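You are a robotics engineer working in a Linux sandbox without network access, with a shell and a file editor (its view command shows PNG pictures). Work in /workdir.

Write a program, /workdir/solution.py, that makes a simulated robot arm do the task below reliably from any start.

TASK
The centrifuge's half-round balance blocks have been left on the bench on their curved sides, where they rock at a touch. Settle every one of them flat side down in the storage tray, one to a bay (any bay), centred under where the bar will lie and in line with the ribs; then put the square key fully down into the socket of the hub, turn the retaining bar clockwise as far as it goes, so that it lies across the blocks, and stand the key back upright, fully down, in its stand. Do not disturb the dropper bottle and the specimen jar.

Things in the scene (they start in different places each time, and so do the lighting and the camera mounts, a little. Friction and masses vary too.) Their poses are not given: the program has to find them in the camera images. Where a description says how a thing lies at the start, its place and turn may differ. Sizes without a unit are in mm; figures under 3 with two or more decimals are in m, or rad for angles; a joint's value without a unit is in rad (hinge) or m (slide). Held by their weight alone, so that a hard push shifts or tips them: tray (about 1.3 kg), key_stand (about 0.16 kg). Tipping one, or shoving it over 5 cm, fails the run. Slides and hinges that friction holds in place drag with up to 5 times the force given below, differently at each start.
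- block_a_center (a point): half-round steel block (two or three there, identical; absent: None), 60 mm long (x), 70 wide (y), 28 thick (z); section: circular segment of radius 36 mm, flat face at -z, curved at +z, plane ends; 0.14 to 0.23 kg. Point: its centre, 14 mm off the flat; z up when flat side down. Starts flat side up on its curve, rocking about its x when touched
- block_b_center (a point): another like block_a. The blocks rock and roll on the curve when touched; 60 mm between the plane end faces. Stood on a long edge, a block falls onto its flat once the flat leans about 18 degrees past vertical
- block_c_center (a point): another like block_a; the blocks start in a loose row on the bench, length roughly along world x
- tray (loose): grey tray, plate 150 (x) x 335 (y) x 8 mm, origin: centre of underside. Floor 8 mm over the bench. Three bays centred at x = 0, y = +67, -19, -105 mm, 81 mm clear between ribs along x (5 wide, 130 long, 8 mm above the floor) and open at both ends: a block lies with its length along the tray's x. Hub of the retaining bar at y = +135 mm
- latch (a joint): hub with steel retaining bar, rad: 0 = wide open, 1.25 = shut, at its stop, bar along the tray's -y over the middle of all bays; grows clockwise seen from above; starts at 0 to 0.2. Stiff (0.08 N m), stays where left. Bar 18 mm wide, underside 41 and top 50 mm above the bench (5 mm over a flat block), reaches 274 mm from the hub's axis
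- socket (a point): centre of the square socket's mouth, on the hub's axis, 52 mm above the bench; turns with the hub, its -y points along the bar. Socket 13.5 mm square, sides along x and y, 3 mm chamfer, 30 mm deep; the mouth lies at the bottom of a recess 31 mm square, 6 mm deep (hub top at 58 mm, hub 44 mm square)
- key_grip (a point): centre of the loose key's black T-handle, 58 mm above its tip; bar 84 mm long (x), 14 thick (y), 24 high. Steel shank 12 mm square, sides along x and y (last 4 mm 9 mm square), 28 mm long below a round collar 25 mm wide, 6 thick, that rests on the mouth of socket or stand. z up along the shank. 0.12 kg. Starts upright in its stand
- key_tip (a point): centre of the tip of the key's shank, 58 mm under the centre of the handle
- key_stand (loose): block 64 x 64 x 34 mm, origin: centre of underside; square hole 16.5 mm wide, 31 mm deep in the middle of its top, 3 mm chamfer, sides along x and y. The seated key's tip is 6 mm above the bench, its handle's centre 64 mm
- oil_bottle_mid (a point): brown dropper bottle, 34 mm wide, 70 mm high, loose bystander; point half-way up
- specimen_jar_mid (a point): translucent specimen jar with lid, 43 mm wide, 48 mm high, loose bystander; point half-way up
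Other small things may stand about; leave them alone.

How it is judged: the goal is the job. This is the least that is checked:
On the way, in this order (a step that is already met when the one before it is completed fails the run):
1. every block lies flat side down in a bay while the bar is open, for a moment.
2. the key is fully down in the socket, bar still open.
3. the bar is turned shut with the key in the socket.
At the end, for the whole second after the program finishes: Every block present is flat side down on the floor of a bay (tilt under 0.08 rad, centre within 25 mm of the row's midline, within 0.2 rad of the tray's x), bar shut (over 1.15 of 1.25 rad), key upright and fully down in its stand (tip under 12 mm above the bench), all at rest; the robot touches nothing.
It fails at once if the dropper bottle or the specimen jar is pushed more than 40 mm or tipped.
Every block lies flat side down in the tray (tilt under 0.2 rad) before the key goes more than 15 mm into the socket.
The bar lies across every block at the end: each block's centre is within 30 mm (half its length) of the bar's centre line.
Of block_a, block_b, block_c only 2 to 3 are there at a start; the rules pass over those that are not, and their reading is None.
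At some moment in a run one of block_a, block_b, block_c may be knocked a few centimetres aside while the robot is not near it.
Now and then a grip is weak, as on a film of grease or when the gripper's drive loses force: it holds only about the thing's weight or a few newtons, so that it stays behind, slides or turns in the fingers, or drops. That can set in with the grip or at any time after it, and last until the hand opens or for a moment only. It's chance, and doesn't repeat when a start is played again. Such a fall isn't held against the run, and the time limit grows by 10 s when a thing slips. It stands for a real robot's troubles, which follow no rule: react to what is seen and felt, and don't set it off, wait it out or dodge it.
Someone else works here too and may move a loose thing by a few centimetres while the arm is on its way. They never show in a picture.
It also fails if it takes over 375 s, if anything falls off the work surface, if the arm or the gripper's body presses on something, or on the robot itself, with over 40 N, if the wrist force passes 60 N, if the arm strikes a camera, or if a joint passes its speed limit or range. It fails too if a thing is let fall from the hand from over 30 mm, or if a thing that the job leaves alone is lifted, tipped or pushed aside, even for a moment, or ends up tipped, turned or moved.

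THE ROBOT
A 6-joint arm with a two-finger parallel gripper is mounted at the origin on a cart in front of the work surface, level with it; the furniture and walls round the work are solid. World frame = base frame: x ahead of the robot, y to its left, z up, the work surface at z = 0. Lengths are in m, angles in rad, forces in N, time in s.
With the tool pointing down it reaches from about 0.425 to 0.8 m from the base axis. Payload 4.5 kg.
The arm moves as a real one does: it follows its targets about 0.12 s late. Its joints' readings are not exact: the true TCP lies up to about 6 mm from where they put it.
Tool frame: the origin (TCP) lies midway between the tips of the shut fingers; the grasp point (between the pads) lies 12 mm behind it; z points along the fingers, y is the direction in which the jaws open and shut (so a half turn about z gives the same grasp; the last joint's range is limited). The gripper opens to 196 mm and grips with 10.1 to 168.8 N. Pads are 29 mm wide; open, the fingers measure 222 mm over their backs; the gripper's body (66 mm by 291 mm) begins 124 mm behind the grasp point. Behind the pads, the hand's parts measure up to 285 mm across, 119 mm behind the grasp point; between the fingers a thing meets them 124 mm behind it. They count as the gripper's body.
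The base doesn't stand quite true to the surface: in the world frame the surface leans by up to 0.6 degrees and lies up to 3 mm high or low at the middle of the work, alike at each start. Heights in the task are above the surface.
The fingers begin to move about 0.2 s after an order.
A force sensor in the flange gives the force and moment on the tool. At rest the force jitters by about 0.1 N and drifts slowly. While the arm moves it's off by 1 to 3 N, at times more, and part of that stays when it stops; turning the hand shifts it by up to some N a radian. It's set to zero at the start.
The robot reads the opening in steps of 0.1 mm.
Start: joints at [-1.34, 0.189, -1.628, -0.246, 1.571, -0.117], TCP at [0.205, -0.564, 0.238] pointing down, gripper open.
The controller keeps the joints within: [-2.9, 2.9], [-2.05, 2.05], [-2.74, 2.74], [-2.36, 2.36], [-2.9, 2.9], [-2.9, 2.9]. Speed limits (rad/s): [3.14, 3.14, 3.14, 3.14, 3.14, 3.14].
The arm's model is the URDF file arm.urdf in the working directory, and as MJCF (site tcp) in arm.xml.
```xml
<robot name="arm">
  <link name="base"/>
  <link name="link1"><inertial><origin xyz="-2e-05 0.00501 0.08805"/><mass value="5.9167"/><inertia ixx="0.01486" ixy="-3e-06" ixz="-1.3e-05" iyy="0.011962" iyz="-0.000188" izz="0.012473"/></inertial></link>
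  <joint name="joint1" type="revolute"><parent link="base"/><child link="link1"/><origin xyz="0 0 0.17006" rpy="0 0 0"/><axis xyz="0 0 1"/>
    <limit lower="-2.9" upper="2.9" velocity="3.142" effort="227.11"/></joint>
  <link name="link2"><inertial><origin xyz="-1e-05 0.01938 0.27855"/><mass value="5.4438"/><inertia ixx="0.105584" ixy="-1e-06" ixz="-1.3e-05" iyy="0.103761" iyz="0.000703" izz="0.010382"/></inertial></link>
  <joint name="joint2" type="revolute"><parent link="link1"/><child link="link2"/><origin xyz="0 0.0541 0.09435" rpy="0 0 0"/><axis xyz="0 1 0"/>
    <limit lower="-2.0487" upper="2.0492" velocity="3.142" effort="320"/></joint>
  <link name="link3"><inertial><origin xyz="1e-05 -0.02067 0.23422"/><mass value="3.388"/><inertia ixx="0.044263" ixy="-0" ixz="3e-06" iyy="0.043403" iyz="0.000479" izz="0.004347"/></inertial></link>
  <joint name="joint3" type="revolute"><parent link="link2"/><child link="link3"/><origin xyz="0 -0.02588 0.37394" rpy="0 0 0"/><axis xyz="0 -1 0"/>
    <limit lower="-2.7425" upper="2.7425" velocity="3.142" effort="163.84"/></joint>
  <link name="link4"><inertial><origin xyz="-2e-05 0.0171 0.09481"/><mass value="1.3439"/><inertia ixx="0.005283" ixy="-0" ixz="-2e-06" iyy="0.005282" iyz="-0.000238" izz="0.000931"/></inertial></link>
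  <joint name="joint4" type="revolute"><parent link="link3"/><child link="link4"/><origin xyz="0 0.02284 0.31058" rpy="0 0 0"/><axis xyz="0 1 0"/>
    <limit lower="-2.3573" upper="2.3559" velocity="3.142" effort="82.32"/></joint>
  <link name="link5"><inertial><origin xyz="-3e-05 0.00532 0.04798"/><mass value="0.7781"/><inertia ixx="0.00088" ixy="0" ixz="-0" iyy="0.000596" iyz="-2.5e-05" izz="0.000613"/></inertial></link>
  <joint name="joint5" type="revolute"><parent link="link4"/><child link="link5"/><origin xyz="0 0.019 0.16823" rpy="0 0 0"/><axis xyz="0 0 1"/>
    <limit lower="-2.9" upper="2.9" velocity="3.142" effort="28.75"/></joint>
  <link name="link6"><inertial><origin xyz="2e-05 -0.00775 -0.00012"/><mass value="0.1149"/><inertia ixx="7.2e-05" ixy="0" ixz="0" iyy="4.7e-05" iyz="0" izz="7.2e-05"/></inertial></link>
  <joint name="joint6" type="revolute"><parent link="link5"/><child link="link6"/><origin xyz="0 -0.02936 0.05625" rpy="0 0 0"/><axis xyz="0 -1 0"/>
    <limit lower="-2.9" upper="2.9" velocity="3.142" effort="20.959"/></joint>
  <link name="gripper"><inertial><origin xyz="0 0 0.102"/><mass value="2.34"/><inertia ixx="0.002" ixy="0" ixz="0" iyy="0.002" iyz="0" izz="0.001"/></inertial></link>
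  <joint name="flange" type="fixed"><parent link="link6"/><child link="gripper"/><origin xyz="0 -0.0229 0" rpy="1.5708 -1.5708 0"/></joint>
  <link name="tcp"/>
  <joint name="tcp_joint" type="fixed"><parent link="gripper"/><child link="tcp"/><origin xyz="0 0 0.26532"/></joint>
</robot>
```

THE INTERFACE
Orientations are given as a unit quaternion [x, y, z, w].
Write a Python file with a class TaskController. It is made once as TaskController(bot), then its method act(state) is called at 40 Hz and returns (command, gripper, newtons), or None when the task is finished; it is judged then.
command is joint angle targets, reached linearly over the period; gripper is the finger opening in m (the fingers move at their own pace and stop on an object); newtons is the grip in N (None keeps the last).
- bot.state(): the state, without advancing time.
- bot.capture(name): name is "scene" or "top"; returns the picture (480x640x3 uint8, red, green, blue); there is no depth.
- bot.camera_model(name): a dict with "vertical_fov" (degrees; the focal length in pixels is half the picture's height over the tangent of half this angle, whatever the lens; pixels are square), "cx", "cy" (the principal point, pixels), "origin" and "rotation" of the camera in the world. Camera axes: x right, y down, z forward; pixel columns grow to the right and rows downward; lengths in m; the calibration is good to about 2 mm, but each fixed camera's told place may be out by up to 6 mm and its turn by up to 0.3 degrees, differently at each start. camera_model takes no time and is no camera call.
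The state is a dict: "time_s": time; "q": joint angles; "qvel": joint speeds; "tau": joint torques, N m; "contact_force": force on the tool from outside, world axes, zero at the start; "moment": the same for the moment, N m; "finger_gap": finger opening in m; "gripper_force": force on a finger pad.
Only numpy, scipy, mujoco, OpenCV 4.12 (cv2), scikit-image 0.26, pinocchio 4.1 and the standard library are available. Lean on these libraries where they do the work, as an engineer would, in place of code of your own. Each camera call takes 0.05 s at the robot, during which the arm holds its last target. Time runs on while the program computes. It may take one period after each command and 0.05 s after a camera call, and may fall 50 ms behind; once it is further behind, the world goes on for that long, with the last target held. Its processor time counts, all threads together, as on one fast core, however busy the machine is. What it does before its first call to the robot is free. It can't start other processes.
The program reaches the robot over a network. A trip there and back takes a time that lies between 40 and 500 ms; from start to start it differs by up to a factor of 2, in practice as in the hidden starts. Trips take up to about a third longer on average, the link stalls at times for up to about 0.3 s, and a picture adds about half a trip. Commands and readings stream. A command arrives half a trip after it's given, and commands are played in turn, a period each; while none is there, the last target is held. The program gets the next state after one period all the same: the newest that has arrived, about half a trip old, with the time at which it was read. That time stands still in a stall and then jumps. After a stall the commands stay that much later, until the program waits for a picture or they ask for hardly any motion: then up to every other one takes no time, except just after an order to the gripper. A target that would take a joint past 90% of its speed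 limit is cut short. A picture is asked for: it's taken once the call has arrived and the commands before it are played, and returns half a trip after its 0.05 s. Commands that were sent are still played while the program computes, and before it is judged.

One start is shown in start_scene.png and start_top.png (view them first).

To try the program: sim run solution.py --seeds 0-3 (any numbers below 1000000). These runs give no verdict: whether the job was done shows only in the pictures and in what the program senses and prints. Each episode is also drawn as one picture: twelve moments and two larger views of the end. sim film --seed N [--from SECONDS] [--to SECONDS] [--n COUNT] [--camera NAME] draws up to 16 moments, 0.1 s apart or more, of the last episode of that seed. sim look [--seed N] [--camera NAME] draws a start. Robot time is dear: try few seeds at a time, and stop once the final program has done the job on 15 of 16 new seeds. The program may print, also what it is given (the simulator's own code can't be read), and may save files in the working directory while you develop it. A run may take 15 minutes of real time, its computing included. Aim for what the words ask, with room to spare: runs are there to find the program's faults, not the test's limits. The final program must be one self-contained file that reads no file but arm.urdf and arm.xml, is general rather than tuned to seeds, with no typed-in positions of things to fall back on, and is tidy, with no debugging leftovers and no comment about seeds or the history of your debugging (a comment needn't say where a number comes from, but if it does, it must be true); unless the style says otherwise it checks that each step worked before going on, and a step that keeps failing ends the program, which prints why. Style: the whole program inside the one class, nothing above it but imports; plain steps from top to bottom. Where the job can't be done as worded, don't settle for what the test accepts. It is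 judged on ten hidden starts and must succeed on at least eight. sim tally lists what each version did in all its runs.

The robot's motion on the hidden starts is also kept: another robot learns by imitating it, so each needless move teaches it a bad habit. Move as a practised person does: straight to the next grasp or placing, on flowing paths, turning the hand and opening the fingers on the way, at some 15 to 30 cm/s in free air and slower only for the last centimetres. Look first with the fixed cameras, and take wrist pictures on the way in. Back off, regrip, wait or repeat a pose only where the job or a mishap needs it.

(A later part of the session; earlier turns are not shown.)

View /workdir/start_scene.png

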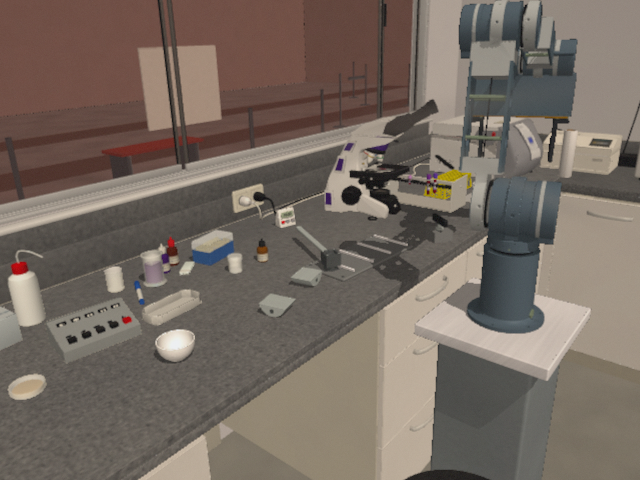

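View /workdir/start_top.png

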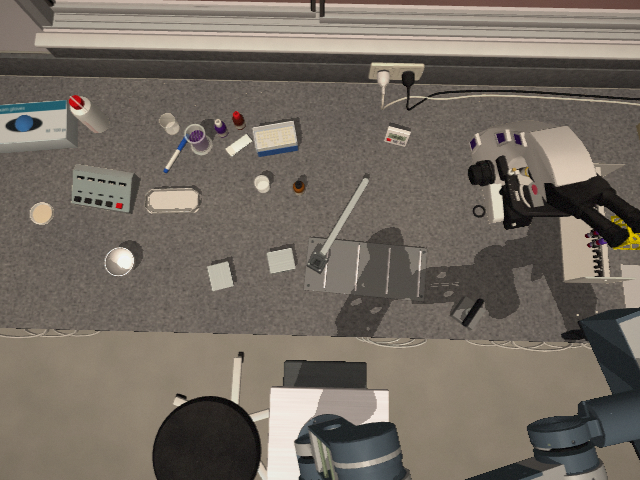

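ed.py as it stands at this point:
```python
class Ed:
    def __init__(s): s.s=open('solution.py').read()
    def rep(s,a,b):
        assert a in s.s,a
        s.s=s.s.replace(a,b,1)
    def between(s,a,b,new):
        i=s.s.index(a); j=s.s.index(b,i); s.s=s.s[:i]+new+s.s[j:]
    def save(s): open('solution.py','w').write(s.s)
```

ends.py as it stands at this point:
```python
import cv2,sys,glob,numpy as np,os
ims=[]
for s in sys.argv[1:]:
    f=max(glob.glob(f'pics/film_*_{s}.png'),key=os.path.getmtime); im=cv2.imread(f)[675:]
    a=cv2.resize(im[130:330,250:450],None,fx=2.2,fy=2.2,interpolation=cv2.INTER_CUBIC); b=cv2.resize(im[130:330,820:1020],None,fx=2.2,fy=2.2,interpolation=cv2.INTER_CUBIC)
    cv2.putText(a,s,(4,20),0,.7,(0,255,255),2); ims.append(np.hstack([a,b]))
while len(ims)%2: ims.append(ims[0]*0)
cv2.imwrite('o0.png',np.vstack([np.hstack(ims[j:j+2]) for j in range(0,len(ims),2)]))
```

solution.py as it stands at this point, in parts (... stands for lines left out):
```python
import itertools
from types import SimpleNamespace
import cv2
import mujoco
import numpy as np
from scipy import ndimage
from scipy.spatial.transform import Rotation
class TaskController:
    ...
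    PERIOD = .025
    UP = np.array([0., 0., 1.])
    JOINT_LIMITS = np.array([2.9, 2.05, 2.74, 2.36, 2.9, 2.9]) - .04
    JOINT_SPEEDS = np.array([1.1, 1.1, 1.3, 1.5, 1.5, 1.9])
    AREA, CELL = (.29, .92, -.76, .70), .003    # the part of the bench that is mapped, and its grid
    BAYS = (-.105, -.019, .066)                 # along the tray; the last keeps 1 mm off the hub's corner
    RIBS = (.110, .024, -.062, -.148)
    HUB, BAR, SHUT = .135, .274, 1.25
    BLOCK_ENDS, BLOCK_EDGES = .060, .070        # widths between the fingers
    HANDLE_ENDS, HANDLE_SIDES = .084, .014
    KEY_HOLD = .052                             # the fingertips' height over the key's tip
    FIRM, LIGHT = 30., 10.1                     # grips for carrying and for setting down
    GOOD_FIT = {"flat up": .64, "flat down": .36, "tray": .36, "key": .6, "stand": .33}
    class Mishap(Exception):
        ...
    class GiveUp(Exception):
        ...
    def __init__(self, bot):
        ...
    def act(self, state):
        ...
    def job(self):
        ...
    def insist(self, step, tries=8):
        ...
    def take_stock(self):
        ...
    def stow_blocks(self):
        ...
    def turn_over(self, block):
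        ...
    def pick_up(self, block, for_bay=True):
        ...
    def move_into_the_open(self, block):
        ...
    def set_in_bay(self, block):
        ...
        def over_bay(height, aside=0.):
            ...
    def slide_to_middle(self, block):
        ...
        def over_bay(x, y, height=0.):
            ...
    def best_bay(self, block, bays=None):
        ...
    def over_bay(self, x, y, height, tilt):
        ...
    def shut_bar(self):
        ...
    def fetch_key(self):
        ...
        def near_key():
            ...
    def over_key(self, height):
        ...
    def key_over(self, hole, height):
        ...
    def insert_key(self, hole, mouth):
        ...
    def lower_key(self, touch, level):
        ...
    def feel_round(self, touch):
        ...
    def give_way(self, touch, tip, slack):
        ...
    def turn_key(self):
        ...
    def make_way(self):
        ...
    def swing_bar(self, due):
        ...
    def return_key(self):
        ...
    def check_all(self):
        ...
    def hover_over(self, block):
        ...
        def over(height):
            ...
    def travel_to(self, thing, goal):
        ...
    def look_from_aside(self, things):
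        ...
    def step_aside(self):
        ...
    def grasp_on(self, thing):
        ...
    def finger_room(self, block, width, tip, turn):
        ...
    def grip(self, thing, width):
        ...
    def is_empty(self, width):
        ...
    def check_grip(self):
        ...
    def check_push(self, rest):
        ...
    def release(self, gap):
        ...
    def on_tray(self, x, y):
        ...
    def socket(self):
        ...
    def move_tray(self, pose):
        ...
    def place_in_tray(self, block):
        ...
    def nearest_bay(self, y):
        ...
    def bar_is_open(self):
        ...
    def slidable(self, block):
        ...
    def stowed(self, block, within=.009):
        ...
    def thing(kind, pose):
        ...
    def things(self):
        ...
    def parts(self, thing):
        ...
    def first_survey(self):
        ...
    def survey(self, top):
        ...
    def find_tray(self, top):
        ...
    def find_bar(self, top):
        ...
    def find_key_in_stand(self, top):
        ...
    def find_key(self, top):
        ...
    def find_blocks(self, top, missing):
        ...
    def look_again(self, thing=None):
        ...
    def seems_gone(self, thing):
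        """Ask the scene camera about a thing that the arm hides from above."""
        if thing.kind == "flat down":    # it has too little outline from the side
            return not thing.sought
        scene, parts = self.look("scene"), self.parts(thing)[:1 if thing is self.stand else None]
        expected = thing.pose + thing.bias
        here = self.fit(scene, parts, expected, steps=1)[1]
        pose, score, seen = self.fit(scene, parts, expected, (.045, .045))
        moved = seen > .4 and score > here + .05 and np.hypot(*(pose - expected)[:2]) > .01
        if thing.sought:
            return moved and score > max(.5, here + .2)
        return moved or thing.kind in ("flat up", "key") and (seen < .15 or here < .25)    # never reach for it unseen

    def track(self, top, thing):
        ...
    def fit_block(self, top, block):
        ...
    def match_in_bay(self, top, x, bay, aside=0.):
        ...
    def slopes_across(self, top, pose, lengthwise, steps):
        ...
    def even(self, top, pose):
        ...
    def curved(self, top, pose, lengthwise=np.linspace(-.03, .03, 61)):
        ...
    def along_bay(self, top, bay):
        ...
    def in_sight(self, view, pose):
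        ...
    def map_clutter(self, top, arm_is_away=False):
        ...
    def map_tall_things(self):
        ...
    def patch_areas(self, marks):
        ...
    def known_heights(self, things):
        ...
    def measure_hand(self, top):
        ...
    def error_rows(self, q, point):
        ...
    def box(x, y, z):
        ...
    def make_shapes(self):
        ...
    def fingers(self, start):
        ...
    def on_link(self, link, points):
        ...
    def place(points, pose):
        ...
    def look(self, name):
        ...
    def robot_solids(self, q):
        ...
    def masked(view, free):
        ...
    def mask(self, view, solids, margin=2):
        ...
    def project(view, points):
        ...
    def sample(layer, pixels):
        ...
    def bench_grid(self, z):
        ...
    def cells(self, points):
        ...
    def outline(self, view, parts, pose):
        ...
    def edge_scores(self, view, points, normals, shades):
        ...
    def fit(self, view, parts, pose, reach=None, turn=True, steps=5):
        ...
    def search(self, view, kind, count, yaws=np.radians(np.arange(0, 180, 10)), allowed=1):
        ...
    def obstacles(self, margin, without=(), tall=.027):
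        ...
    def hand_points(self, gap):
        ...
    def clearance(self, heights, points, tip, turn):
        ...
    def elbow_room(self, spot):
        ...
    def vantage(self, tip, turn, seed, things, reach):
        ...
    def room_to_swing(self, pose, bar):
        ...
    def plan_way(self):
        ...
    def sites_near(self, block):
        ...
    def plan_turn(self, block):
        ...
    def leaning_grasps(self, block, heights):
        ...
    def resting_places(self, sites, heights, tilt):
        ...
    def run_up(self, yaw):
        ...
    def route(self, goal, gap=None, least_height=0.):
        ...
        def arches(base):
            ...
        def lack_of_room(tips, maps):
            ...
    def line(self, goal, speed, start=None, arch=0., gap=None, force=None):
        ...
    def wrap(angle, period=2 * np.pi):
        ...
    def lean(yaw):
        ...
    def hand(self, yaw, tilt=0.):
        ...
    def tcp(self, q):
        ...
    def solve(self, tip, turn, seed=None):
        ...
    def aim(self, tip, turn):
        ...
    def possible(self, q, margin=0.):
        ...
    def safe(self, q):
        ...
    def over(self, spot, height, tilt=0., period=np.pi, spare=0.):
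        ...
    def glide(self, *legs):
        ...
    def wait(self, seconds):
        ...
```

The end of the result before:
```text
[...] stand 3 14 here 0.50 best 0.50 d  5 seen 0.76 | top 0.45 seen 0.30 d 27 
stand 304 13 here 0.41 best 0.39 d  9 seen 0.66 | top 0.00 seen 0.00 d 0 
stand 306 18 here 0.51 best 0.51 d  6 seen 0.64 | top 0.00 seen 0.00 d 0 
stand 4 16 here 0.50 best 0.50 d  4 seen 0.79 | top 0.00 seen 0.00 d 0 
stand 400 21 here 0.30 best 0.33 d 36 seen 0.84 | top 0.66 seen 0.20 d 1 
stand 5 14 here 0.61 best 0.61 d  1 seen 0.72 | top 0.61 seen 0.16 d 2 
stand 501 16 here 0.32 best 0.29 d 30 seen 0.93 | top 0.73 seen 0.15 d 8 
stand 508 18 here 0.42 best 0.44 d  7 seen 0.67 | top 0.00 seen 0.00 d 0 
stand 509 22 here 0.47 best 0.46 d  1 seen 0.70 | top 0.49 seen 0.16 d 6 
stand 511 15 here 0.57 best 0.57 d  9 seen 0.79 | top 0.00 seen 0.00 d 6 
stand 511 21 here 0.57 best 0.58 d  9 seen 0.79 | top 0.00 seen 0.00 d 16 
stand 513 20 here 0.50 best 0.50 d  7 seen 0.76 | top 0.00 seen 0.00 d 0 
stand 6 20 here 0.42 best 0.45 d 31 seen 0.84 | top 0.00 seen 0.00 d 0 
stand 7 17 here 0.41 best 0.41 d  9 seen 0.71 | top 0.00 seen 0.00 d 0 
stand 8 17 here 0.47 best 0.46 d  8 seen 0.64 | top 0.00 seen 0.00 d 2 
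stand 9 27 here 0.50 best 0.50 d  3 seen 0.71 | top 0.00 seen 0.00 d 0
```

```bash
cd /workdir && cat > e51.py <<'E'
from ed import Ed
e=Ed()
e.rep('''        moved = seen > .4 and score > here + .05 and np.hypot(*(pose - expected)[:2]) > .01
        if thing.sought:
            return moved and score > max(.5, here + .2)
''','''        moved = seen > .4 and score > here + .05 and np.hypot(*(pose - expected)[:2]) > .01
        if thing.sought or thing is self.stand:    # the stand's outline is faint
            return moved and score > max(.42, here + .18)
''')
e.save()
E
python3 e51.py; awk 'length>120' solution.py; python3 -m pyflakes solution.py 2>/dev/null; python3 - <<'E'
import re
s=open('/workdir/solution.py').read()
for n in re.findall(r'def (\w+)',s)+re.findall(r'\b([A-Z_]{3,})\b(?=[, =])',s):
    if len(re.findall(r'\b'+n+r'\b',s))<2: print('unused',n)
print(re.findall(r'.*(?:seed |debug|TODO|print\().*',s))
E
sed -n '/def look_again/,/def in_sight/p' solution.py; python3 t14.py 2 | grep -B1 "^  " | grep -v "^--"
```

```text
unused __init__
unused act
unused MORPH_CLOSE
unused MORPH_ELLIPSE
['            print("Done: the blocks are under the bar and the key is in its stand.")', '            print("Stopped:", why)', '                print(f"{step.__name__}: {mishap}")', '            print("The bar has met something on its way.")', '        print(f"Something stands in the bar\'s way: drawing the hub aside by {1000 * np.linalg.norm(shift):.0f} mm.")', '        q = np.array(seed if seed is not None else [np.arctan2(tip[1], tip[0]), .3, -1.9, -.5, np.pi / 2, 0.])', '        if seed is None:', '                if seed is None:']
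    def look_again(self, thing=None):
        """From close by, make sure of a thing's place, and of all else that the top camera sees."""
        yield from self.wait(.1)
        top = self.look("top")
        self.measure_hand(top)
        # What has been looked for and found is not given up again for a poor match in the arm's shadow.
        trusted = [other for other in self.things() if thing and other.sought and not other.lost]
        in_sight = [other for other in self.things() if self.track(top, other)]
        for other in trusted:
            other.lost = False
        self.map_clutter(top)
        if thing is self.key and thing.floor:    # in the socket it goes where the tray goes
            thing = self.tray
        if thing is None or any(thing is other for other in in_sight):
            return
        if thing.lost or self.seems_gone(thing):
            thing.lost = True
            raise self.Mishap(f"the {thing.kind} is not seen where it was")

    def seems_gone(self, thing):
        """Ask the scene camera about a thing that the arm hides from above."""
        if thing.kind == "flat down":    # it has too little outline from the side
            return not thing.sought
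        scene, parts = self.look("scene"), self.parts(thing)[:1 if thing is self.stand else None]
        expected = thing.pose + thing.bias
        here = self.fit(scene, parts, expected, steps=1)[1]
        pose, score, seen = self.fit(scene, parts, expected, (.045, .045))
        moved = seen > .4 and score > here + .05 and np.hypot(*(pose - expected)[:2]) > .01
        if thing.sought or thing is self.stand:    # the stand's outline is faint
            return moved and score > max(.42, here + .18)
        return moved or thing.kind in ("flat up", "key") and (seen < .15 or here < .25)    # never reach for it unseen

    def track(self, top, thing):
        """Update a thing's pose if the arm leaves enough of it in sight; False if not, or if it is gone."""
        if thing is self.stand and self.key.floor == 0 and self.held is not self.key:
            return False
        if thing.kind.startswith("flat"):
            pose, score, seen = self.fit_block(top, thing)
        else:
            pose, score, seen = self.fit(top, self.parts(thing), thing.pose, (.04, .04))
        # Less will do for a bright block that is just where it was: a shadow can take away an edge.
        known = thing.kind == "flat up" and any(thing is block for block in self.blocks)
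        unmoved = known and np.abs((pose - thing.pose) * (1, 1, .04)).max() < .003
        if seen < (.35 if thing is self.tray else .5 if unmoved and score > self.GOOD_FIT["flat up"] else .7):
            return False
        thing.score, thing.lost, thing.checked = score, score < self.GOOD_FIT[thing.kind] - .28 * unmoved, True
        if thing.lost:
            return False
        if thing is self.key and thing.floor == 0:
            self.stand.pose = np.r_[pose[:2], self.stand.pose[2] + self.wrap(pose[2] - self.stand.pose[2], np.pi / 2)]
        if thing is self.tray:
            self.move_tray(pose)
        elif thing is not self.stand or np.hypot(*(pose - thing.pose)[:2]) > .004:    # the key marks its hole better
            thing.pose = pose
        return True

    def fit_block(self, top, block):
        """Like `fit`, but minding the ribs and which way up the block is."""
        y = self.place_in_tray(block)[1]
        block.floor = .008 * np.isfinite(y)
        if not (block.floor and block.kind == "flat down"):
            pose, score, seen = self.fit(top, self.parts(block), block.pose, (.04, .04))
            right_way_up = self.curved(top, pose).mean() > .5 if block.kind == "flat down" else self.even(top, pose)
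            return pose, score * right_way_up, seen
        if not self.in_sight(top, block.pose):
            return block.pose, 0., 0.

        # Between the ribs its shading shows it best; on a rib or at the bay's end, its outline.
        bay = self.nearest_bay(y)
        x = self.along_bay(top, bay)
        match = self.match_in_bay(top, x, bay)
        if not match:
            bar = self.place(self.parts(self.tray)[-1][0], self.tray.pose)
            view = self.masked(top, top.free * self.mask(top, [bar], 1))
            turns = self.box([0], [0], (0, -.35, .35))
            fits = [self.fit(view, self.shapes["on the tray"], block.pose + turn, (.03, .04)) for turn in turns]
            fits = [(pose, score + .1, seen) for pose, score, seen in fits]    # its long edges hardly show there
            if abs(x) > .045:
                fits += [self.fit(view, self.parts(block), self.on_tray(x, bay) + turn, (.03, .02)) for turn in turns]
            fits = [(pose, score * (self.curved(top, pose).mean() > .65)) for pose, score, _ in fits]
            pose, score = max(fits, key=lambda fit: fit[1])
            if score < self.GOOD_FIT[block.kind]:
                return pose, score, 1.
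            x, y, _ = self.place_in_tray(self.thing(block.kind, pose))
            match = self.match_in_bay(top, x, bay, y - bay)
            if not match:
                block.between_ribs, block.floor = False, .008 * np.isfinite(y)
                return pose, score, 1.
        block.between_ribs = True
        return self.on_tray(x, bay), match, 1.

    def match_in_bay(self, top, x, bay, aside=0.):
        """How well a block's curve shows at `x` in a bay; 0 if too little does, or if a rib is covered."""
        if abs(x) > .045 or abs(aside) > .007:
            return 0.
        # If it keeps away from the side where it has a neighbour, that rib is the neighbour's business.
        shared = abs(aside) > .0015 and any(.043 < (bay - self.place_in_tray(other)[1]) * np.sign(aside) < .1
                                            for other in self.blocks)
        ribs = [self.box((x - .025, x + .025), (y - .0025, y + .0025), (.011, .016))
                for y in self.RIBS[1:] if abs(y - bay) < .05 and not (shared and aside * (y - bay) < 0)]
        match = self.curved(top, self.on_tray(x, bay + aside)).mean()
        return match * (match > .4 and all(self.fit(top, [(rib, 1)], self.tray.pose, steps=0)[1] > .2 for rib in ribs))

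    def slopes_across(self, top, pose, lengthwise, steps):
        """Relative steps of brightness across a block at `pose`, one row for each place along its length."""
        points = self.box(lengthwise, np.linspace(-.028, .028, steps + 1), [0])
        points[:, 2] = np.sqrt(.036 ** 2 - points[:, 1] ** 2) - .004
        pixels = self.project(top, self.place(points, pose).reshape(-1, steps + 1, 3))
        return np.diff(np.log(self.sample(top.grey, pixels) + 1)), self.sample(top.free, pixels).min(1)

    def even(self, top, pose):
        """Whether the brightness hardly changes across a block or along it, as on its flat."""
        rows = np.linspace(-.022, .022, 7)
        slopes = [self.slopes_across(top, pose + (0, 0, turn), rows, 8)[0] for turn in (0, np.pi / 2)]
        return np.median(np.abs(np.median(slopes, axis=1)), axis=1).max() < .035

    def curved(self, top, pose, lengthwise=np.linspace(-.03, .03, 61)):
        """Up to 1 for each row that darkens steadily towards both sides; a shadow's sharp edge does not count."""
        slopes, free = self.slopes_across(top, pose, lengthwise, 16)
        steady = np.minimum(np.median(np.abs(slopes), axis=1) / .02, 1)
        domed = (np.clip(slopes, -.04, .04) * np.repeat([1, -1], 8)).mean(1)
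        return steady * np.clip(domed / .005, -.5, 1) * free

    def along_bay(self, top, bay):
        """Where along a bay a block's length of curve shows best."""
        places = np.arange(-.09, .0901, .001)
        means = ndimage.uniform_filter1d(self.curved(top, self.on_tray(0, bay), places), 61, mode="constant")
        return places[means > means.max() - .04].mean()

    def in_sight(self, view, pose):
Traceback (most recent call last):
  File "/workdir/t14.py", line 41, in <module>
    o=t.over_key(.092); W=t.grip_width(t.key); go(t,"key",t.vantage(*t.tcp(o),o,t.blocks,.07),gap=W+.03); t.q=t.over_key(.058); k=t.key; t.held=k; k.width=W; k.hold=.052; k.grasp=t.q; gap(t,W)
                          ^^^^^^^^^^^^
AttributeError: 'TaskController' object has no attribute 'grip_width'
```

```bash
cd /workdir && sed -i 's/t.grip_width(t.key)/t.grasp_on(t.key)[1]/' t14.py && sed -i 's/\bseeds\b/guesses/g; s/\bseed\b/guess/g' solution.py && awk 'length>120' solution.py; python3 t14.py 2 | grep -B1 "^  " | grep -v "^--"; sim run solution.py --seeds 530-533 2>&1 | grep -v drawn; python3 ends.py 530 531 532 533
```

View /workdir/o0.png

```text
seed 9 3
    land clear 0.009 jump 0.11 wrist 0.21 dt 0.03 L 3.5 top 0.20
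seed 213 3
    bay clear -0.138 jump 0.03 wrist 0.33 dt 0.01 L 1.0 top 0.09
    bay2 clear -0.058 jump 0.03 wrist 0.40 dt 0.02 L 2.2 top 0.18
seed 408 3
    key clear -0.151 jump 0.06 wrist 0.31 dt 0.20 L 1.1 top 0.10
seed 530: ran (86.48 s, 1.2 s of it while the program computed)
  peaks (forces smoothed over 0.04 s; joint_speed as a share of its limit): {'wrist_N': 29.88, 'joint_speed': 0.6}; upsets: ['tray was moved 17 mm at 4.0 s', 'block_c knocked at 28.3 s']
  printed:
    stow_blocks: a block is no longer where it was
    Something stands in the bar's way: drawing the hub aside by 25 mm.
    Done: the blocks are under the bar and the key is in its stand.
seed 531: ran (72.31 s, 0.76 s of it while the program computed)
  peaks (forces smoothed over 0.04 s; joint_speed as a share of its limit): {'wrist_N': 20.42, 'joint_speed': 0.6}
  printed:
    Done: the blocks are under the bar and the key is in its stand.
seed 532: ran (94.46 s, 0.82 s of it while the program computed)
  peaks (forces smoothed over 0.04 s; joint_speed as a share of its limit): {'wrist_N': 23.91, 'joint_speed': 0.6}; upsets: ['block_b knocked at 47.7 s']
  printed:
    stow_blocks: the flat down slipped out of the fingers
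    Done: the blocks are under the bar and the key is in its stand.
seed 533: ran (67.52 s, 0.97 s of it while the program computed)
  peaks (forces smoothed over 0.04 s; joint_speed as a share of its limit): {'wrist_N': 26.06, 'joint_speed': 0.5}
  printed:
    stow_blocks: the flat up is not seen where it was
    Done: the blocks are under the bar and the key is in its stand.
4 run
```

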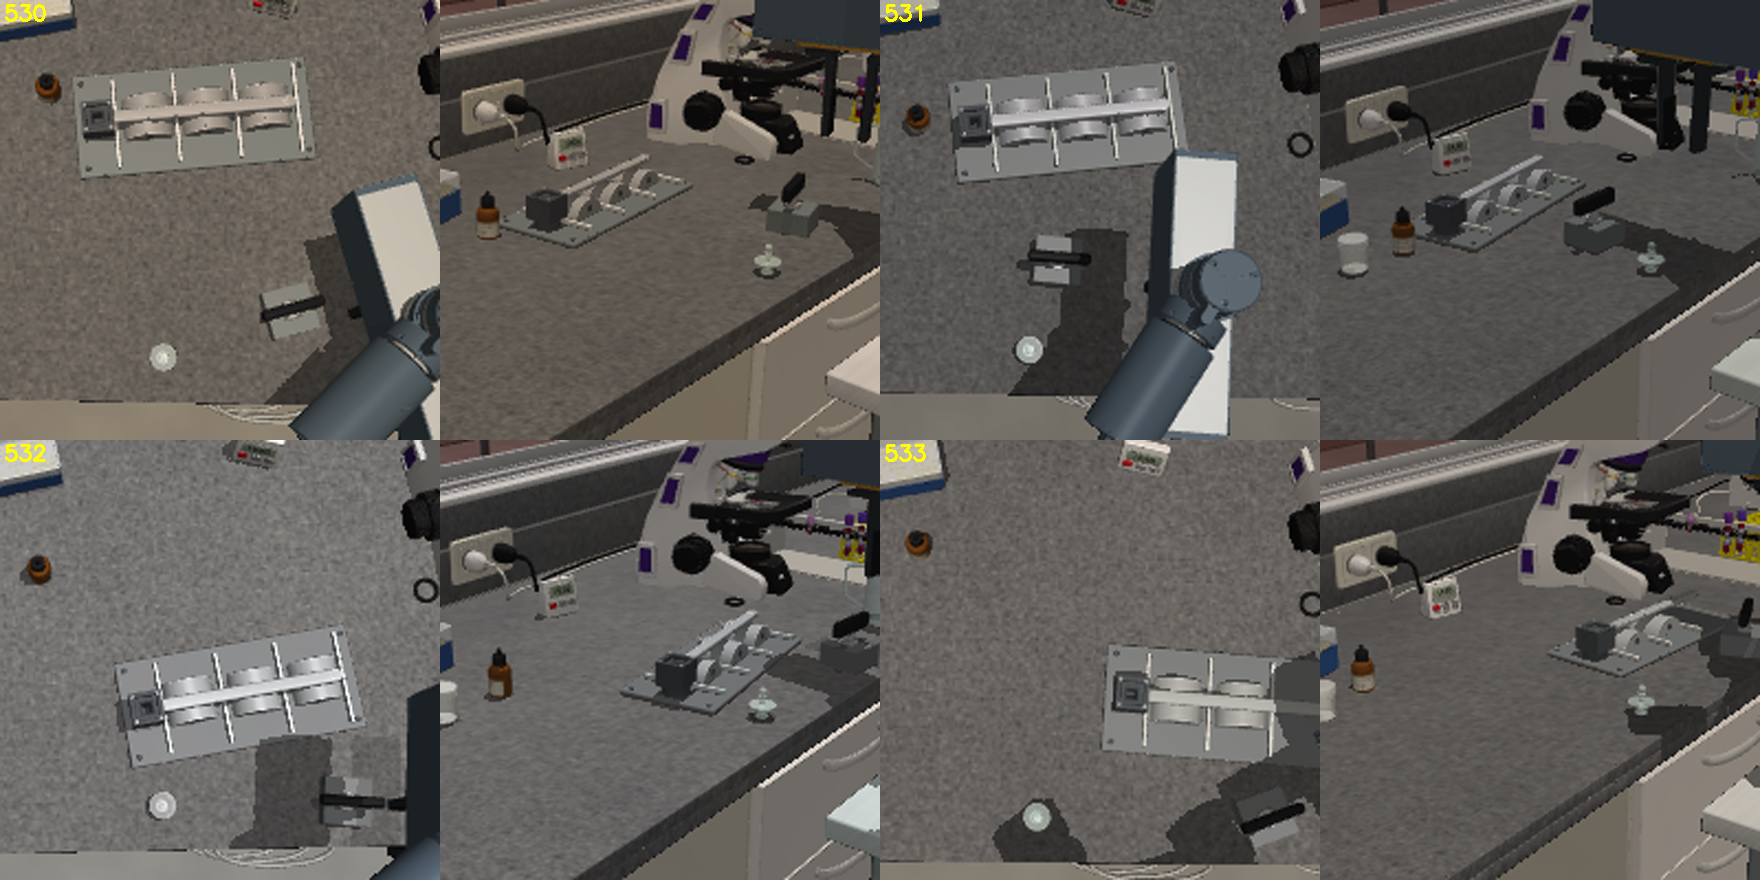

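```bash
cd /workdir && sim run solution.py --seeds 534-537 2>&1 | grep -v drawn; python3 ends.py 534 535 536 537
```

View /workdir/o0.png

```text
seed 534: ran (85.13 s, 0.76 s of it while the program computed)
  peaks (forces smoothed over 0.04 s; joint_speed as a share of its limit): {'wrist_N': 21.92, 'joint_speed': 0.6}; upsets: ['block_c knocked at 44.2 s']
  printed:
    Done: the blocks are under the bar and the key is in its stand.
seed 535: ran (84.13 s, 0.98 s of it while the program computed)
  peaks (forces smoothed over 0.04 s; joint_speed as a share of its limit): {'wrist_N': 23.24, 'joint_speed': 0.6}
  printed:
    stow_blocks: the flat up is not seen where it was
    stow_blocks: the flat down slipped out of the fingers
    stow_blocks: the flat down slipped out of the fingers
    Done: the blocks are under the bar and the key is in its stand.
seed 536: ran (82.98 s, 0.85 s of it while the program computed)
  peaks (forces smoothed over 0.04 s; joint_speed as a share of its limit): {'wrist_N': 25.24, 'joint_speed': 0.6}; upsets: ['tray was moved 33 mm at 14.7 s', 'block_b knocked at 57.4 s']
  printed:
    stow_blocks: the flat up is not seen where it was
    Done: the blocks are under the bar and the key is in its stand.
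seed 537: ran (83.84 s, 1.43 s of it while the program computed)
  peaks (forces smoothed over 0.04 s; joint_speed as a share of its limit): {'wrist_N': 18.66, 'joint_speed': 0.58}
  printed:
    shut_bar: the key does not go in
    Done: the blocks are under the bar and the key is in its stand.
4 run
```

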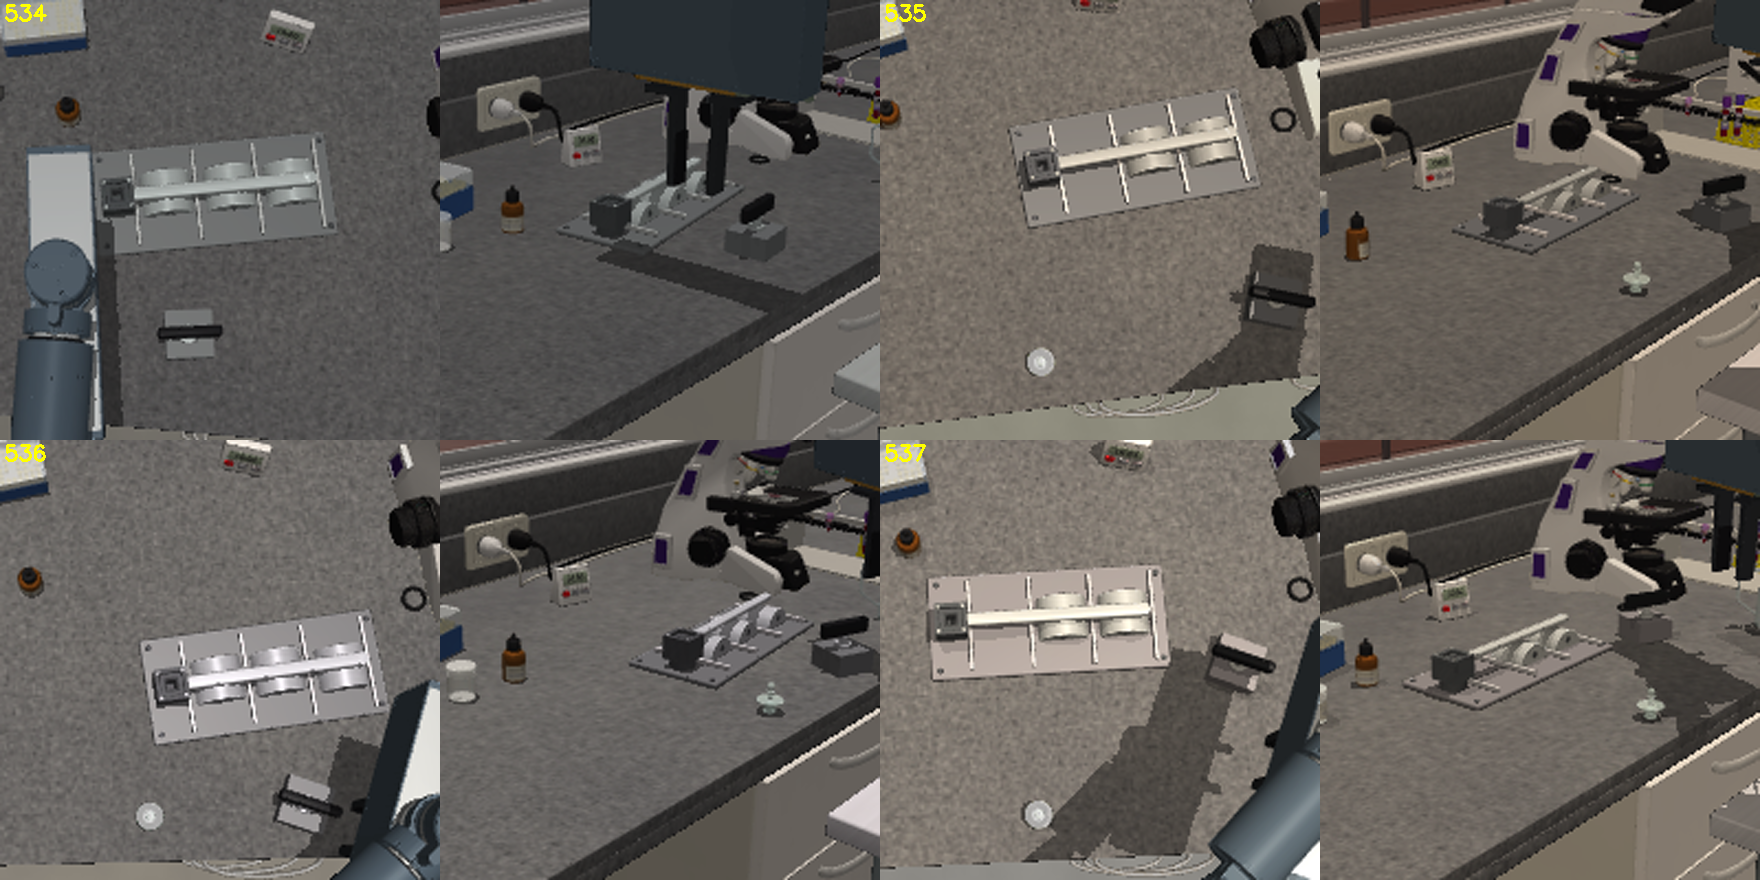

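```bash
cd /workdir && sim run solution.py --seeds 538-541 2>&1 | grep -v drawn; python3 ends.py 538 539 540 541
```

View /workdir/o0.png

```text
seed 538: ran (73.68 s, 0.88 s of it while the program computed)
  peaks (forces smoothed over 0.04 s; joint_speed as a share of its limit): {'wrist_N': 20.12, 'joint_speed': 0.6}
  printed:
    Done: the blocks are under the bar and the key is in its stand.
seed 539: ran (74.09 s, 0.97 s of it while the program computed)
  peaks (forces smoothed over 0.04 s; joint_speed as a share of its limit): {'wrist_N': 22.31, 'joint_speed': 0.6}; upsets: ['tray was moved 31 mm at 2.9 s', 'block_a knocked at 58.6 s']
  printed:
    Done: the blocks are under the bar and the key is in its stand.
seed 540: ran (64.41 s, 0.92 s of it while the program computed)
  peaks (forces smoothed over 0.04 s; joint_speed as a share of its limit): {'wrist_N': 22.51, 'joint_speed': 0.6}; upsets: ['tray was moved 20 mm at 3.1 s']
  printed:
    stow_blocks: the flat down slipped out of the fingers
    Done: the blocks are under the bar and the key is in its stand.
seed 541: ran (76.87 s, 0.89 s of it while the program computed)
  peaks (forces smoothed over 0.04 s; joint_speed as a share of its limit): {'wrist_N': 23.01, 'joint_speed': 0.6}
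  printed:
    Something stands in the bar's way: drawing the hub aside by 18 mm.
    Done: the blocks are under the bar and the key is in its stand.
4 run
```

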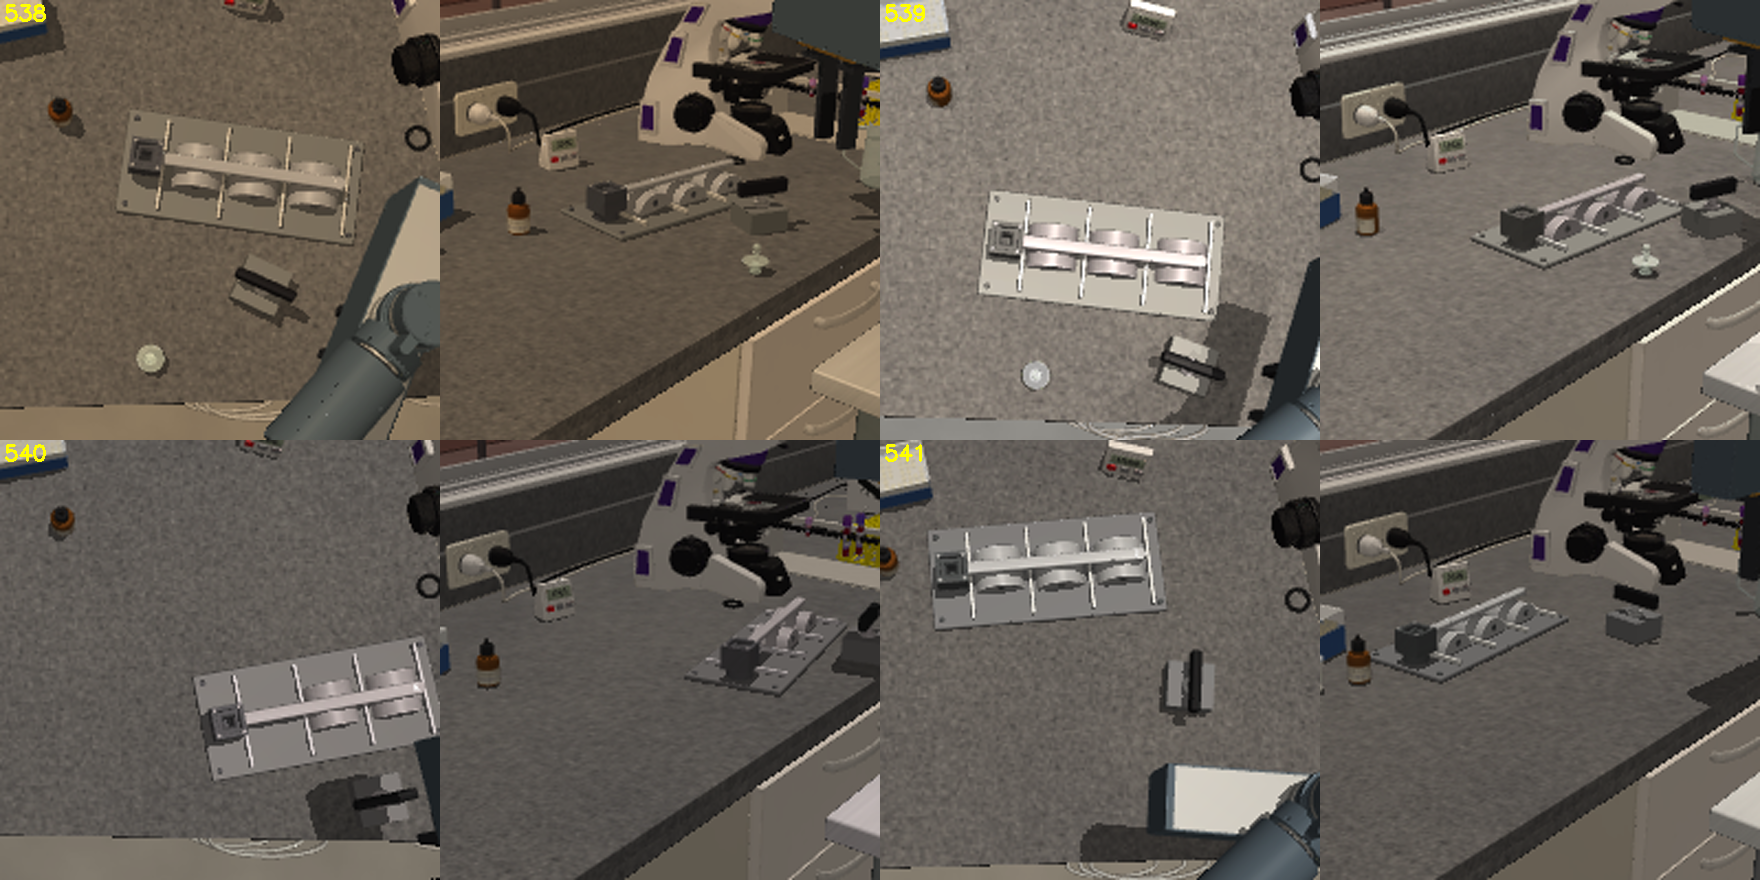

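```bash
cd /workdir && sim run solution.py --seeds 542-545 2>&1 | grep -v drawn; python3 ends.py 542 543 544 545; sim tally | tail -8
```

View /workdir/o0.png

```text
seed 542: ran (88.23 s, 0.98 s of it while the program computed)
  peaks (forces smoothed over 0.04 s; joint_speed as a share of its limit): {'wrist_N': 23.07, 'joint_speed': 0.6}; upsets: ['block_c knocked at 52.9 s']
  printed:
    stow_blocks: the flat down slipped out of the fingers
    Done: the blocks are under the bar and the key is in its stand.
seed 543: ran (78.08 s, 1.71 s of it while the program computed)
  peaks (forces smoothed over 0.04 s; joint_speed as a share of its limit): {'wrist_N': 20.75, 'joint_speed': 0.6}; upsets: ['block_c knocked at 40.6 s']
  printed:
    shut_bar: the bar's stop was not felt
    Done: the blocks are under the bar and the key is in its stand.
seed 544: ran (61.09 s, 0.86 s of it while the program computed)
  peaks (forces smoothed over 0.04 s; joint_speed as a share of its limit): {'wrist_N': 19.85, 'joint_speed': 0.6}; upsets: ['tray was moved 34 mm at 13.0 s', 'block_c knocked at 25.3 s']
  printed:
    Something stands in the bar's way: drawing the hub aside by 21 mm.
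    Done: the blocks are under the bar and the key is in its stand.
seed 545: ran (95.78 s, 1.77 s of it while the program computed)
  peaks (forces smoothed over 0.04 s; joint_speed as a share of its limit): {'wrist_N': 21.7, 'joint_speed': 0.6}; upsets: ['tray was moved 21 mm at 3.1 s']
  printed:
    stow_blocks: the flat up is not seen where it was
    stow_blocks: the flat down slipped out of the fingers
    Something stands in the bar's way: drawing the hub aside by 11 mm.
    Done: the blocks are under the bar and the key is in its stand.
4 run
version 39, dev.py: 2 runs, on seeds 508-509; peak wrist force 22 N, highest fall 11 mm, largest shift of a thing to be left alone 0 mm
version 40, dev.py: 2 runs, on seeds 508,511; peak wrist force 22 N, highest fall 11 mm, largest shift of a thing to be left alone 0 mm
version 41, dev.py: 1 runs, on seeds 511; peak wrist force 24 N, highest fall 11 mm, largest shift of a thing to be left alone 0 mm
version 42, dev.py: 1 runs, on seeds 511; peak wrist force 22 N, highest fall 11 mm, largest shift of a thing to be left alone 0 mm
version 43, solution.py: 4 runs, on seeds 512-515; peak wrist force 24 N, highest fall 12 mm, largest shift of a thing to be left alone 0 mm
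version 44, dev.py: 1 runs, on seeds 513; peak wrist force 19 N, highest fall 11 mm, largest shift of a thing to be left alone 0 mm
version 45, solution.py: 12 runs, on seeds 513,516-526; peak wrist force 26 N, highest fall 13 mm, largest shift of a thing to be left alone 0 mm
version 46, solution.py as it stands: 16 runs, on seeds 530-545; peak wrist force 30 N, highest fall 12 mm, largest shift of a thing to be left alone 0 mm
```

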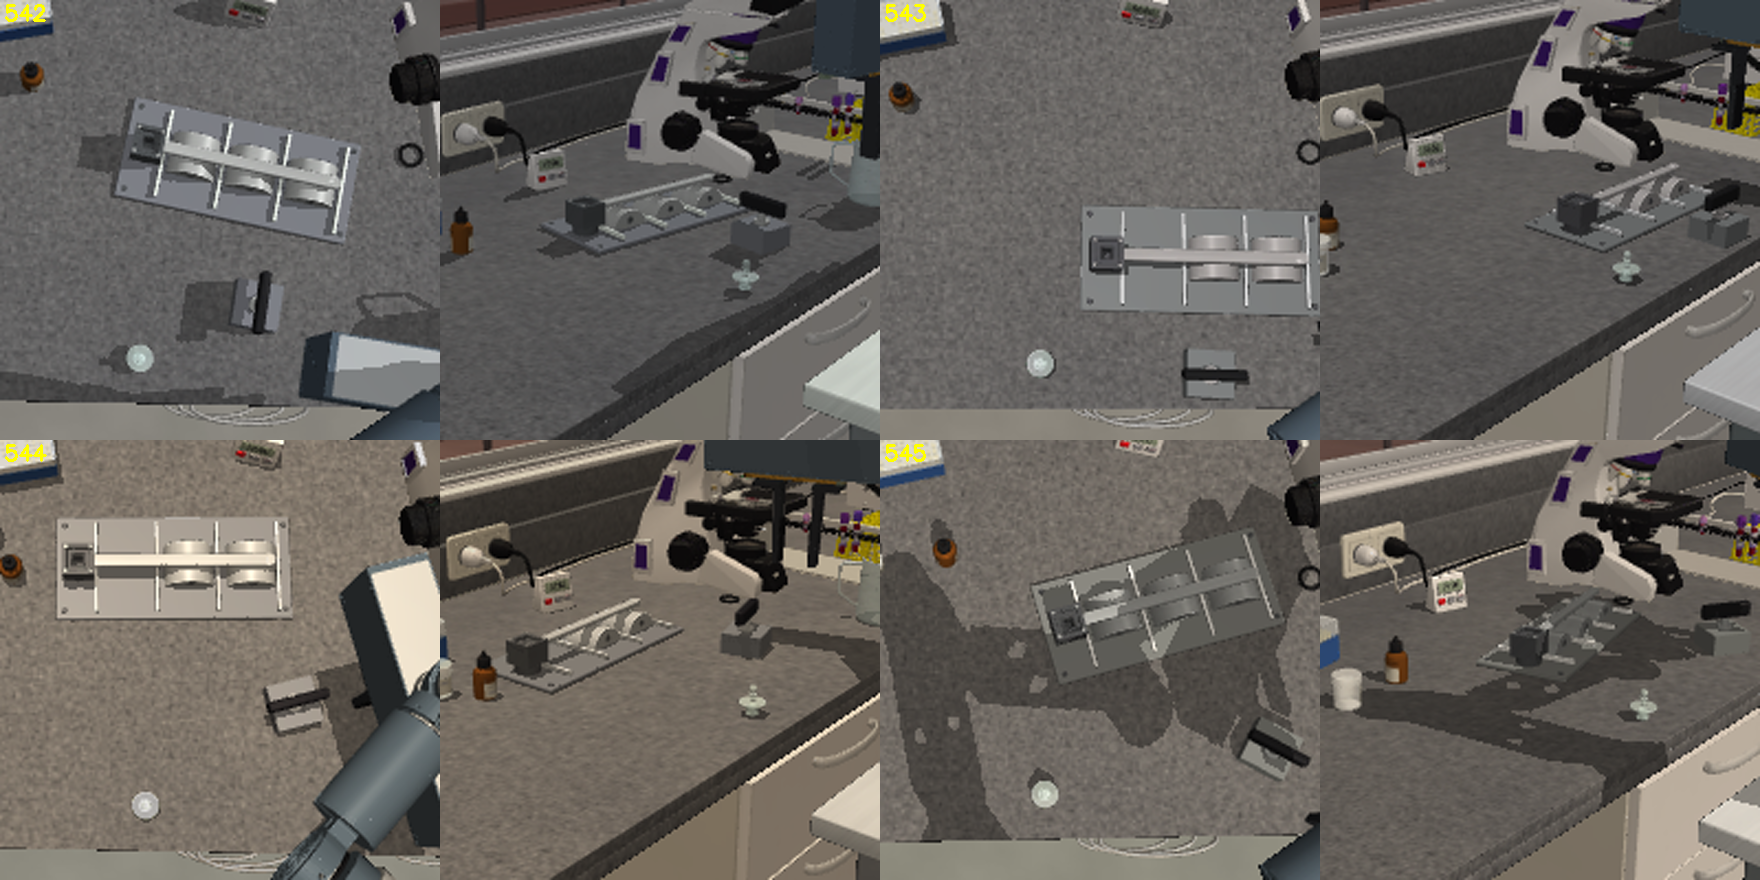

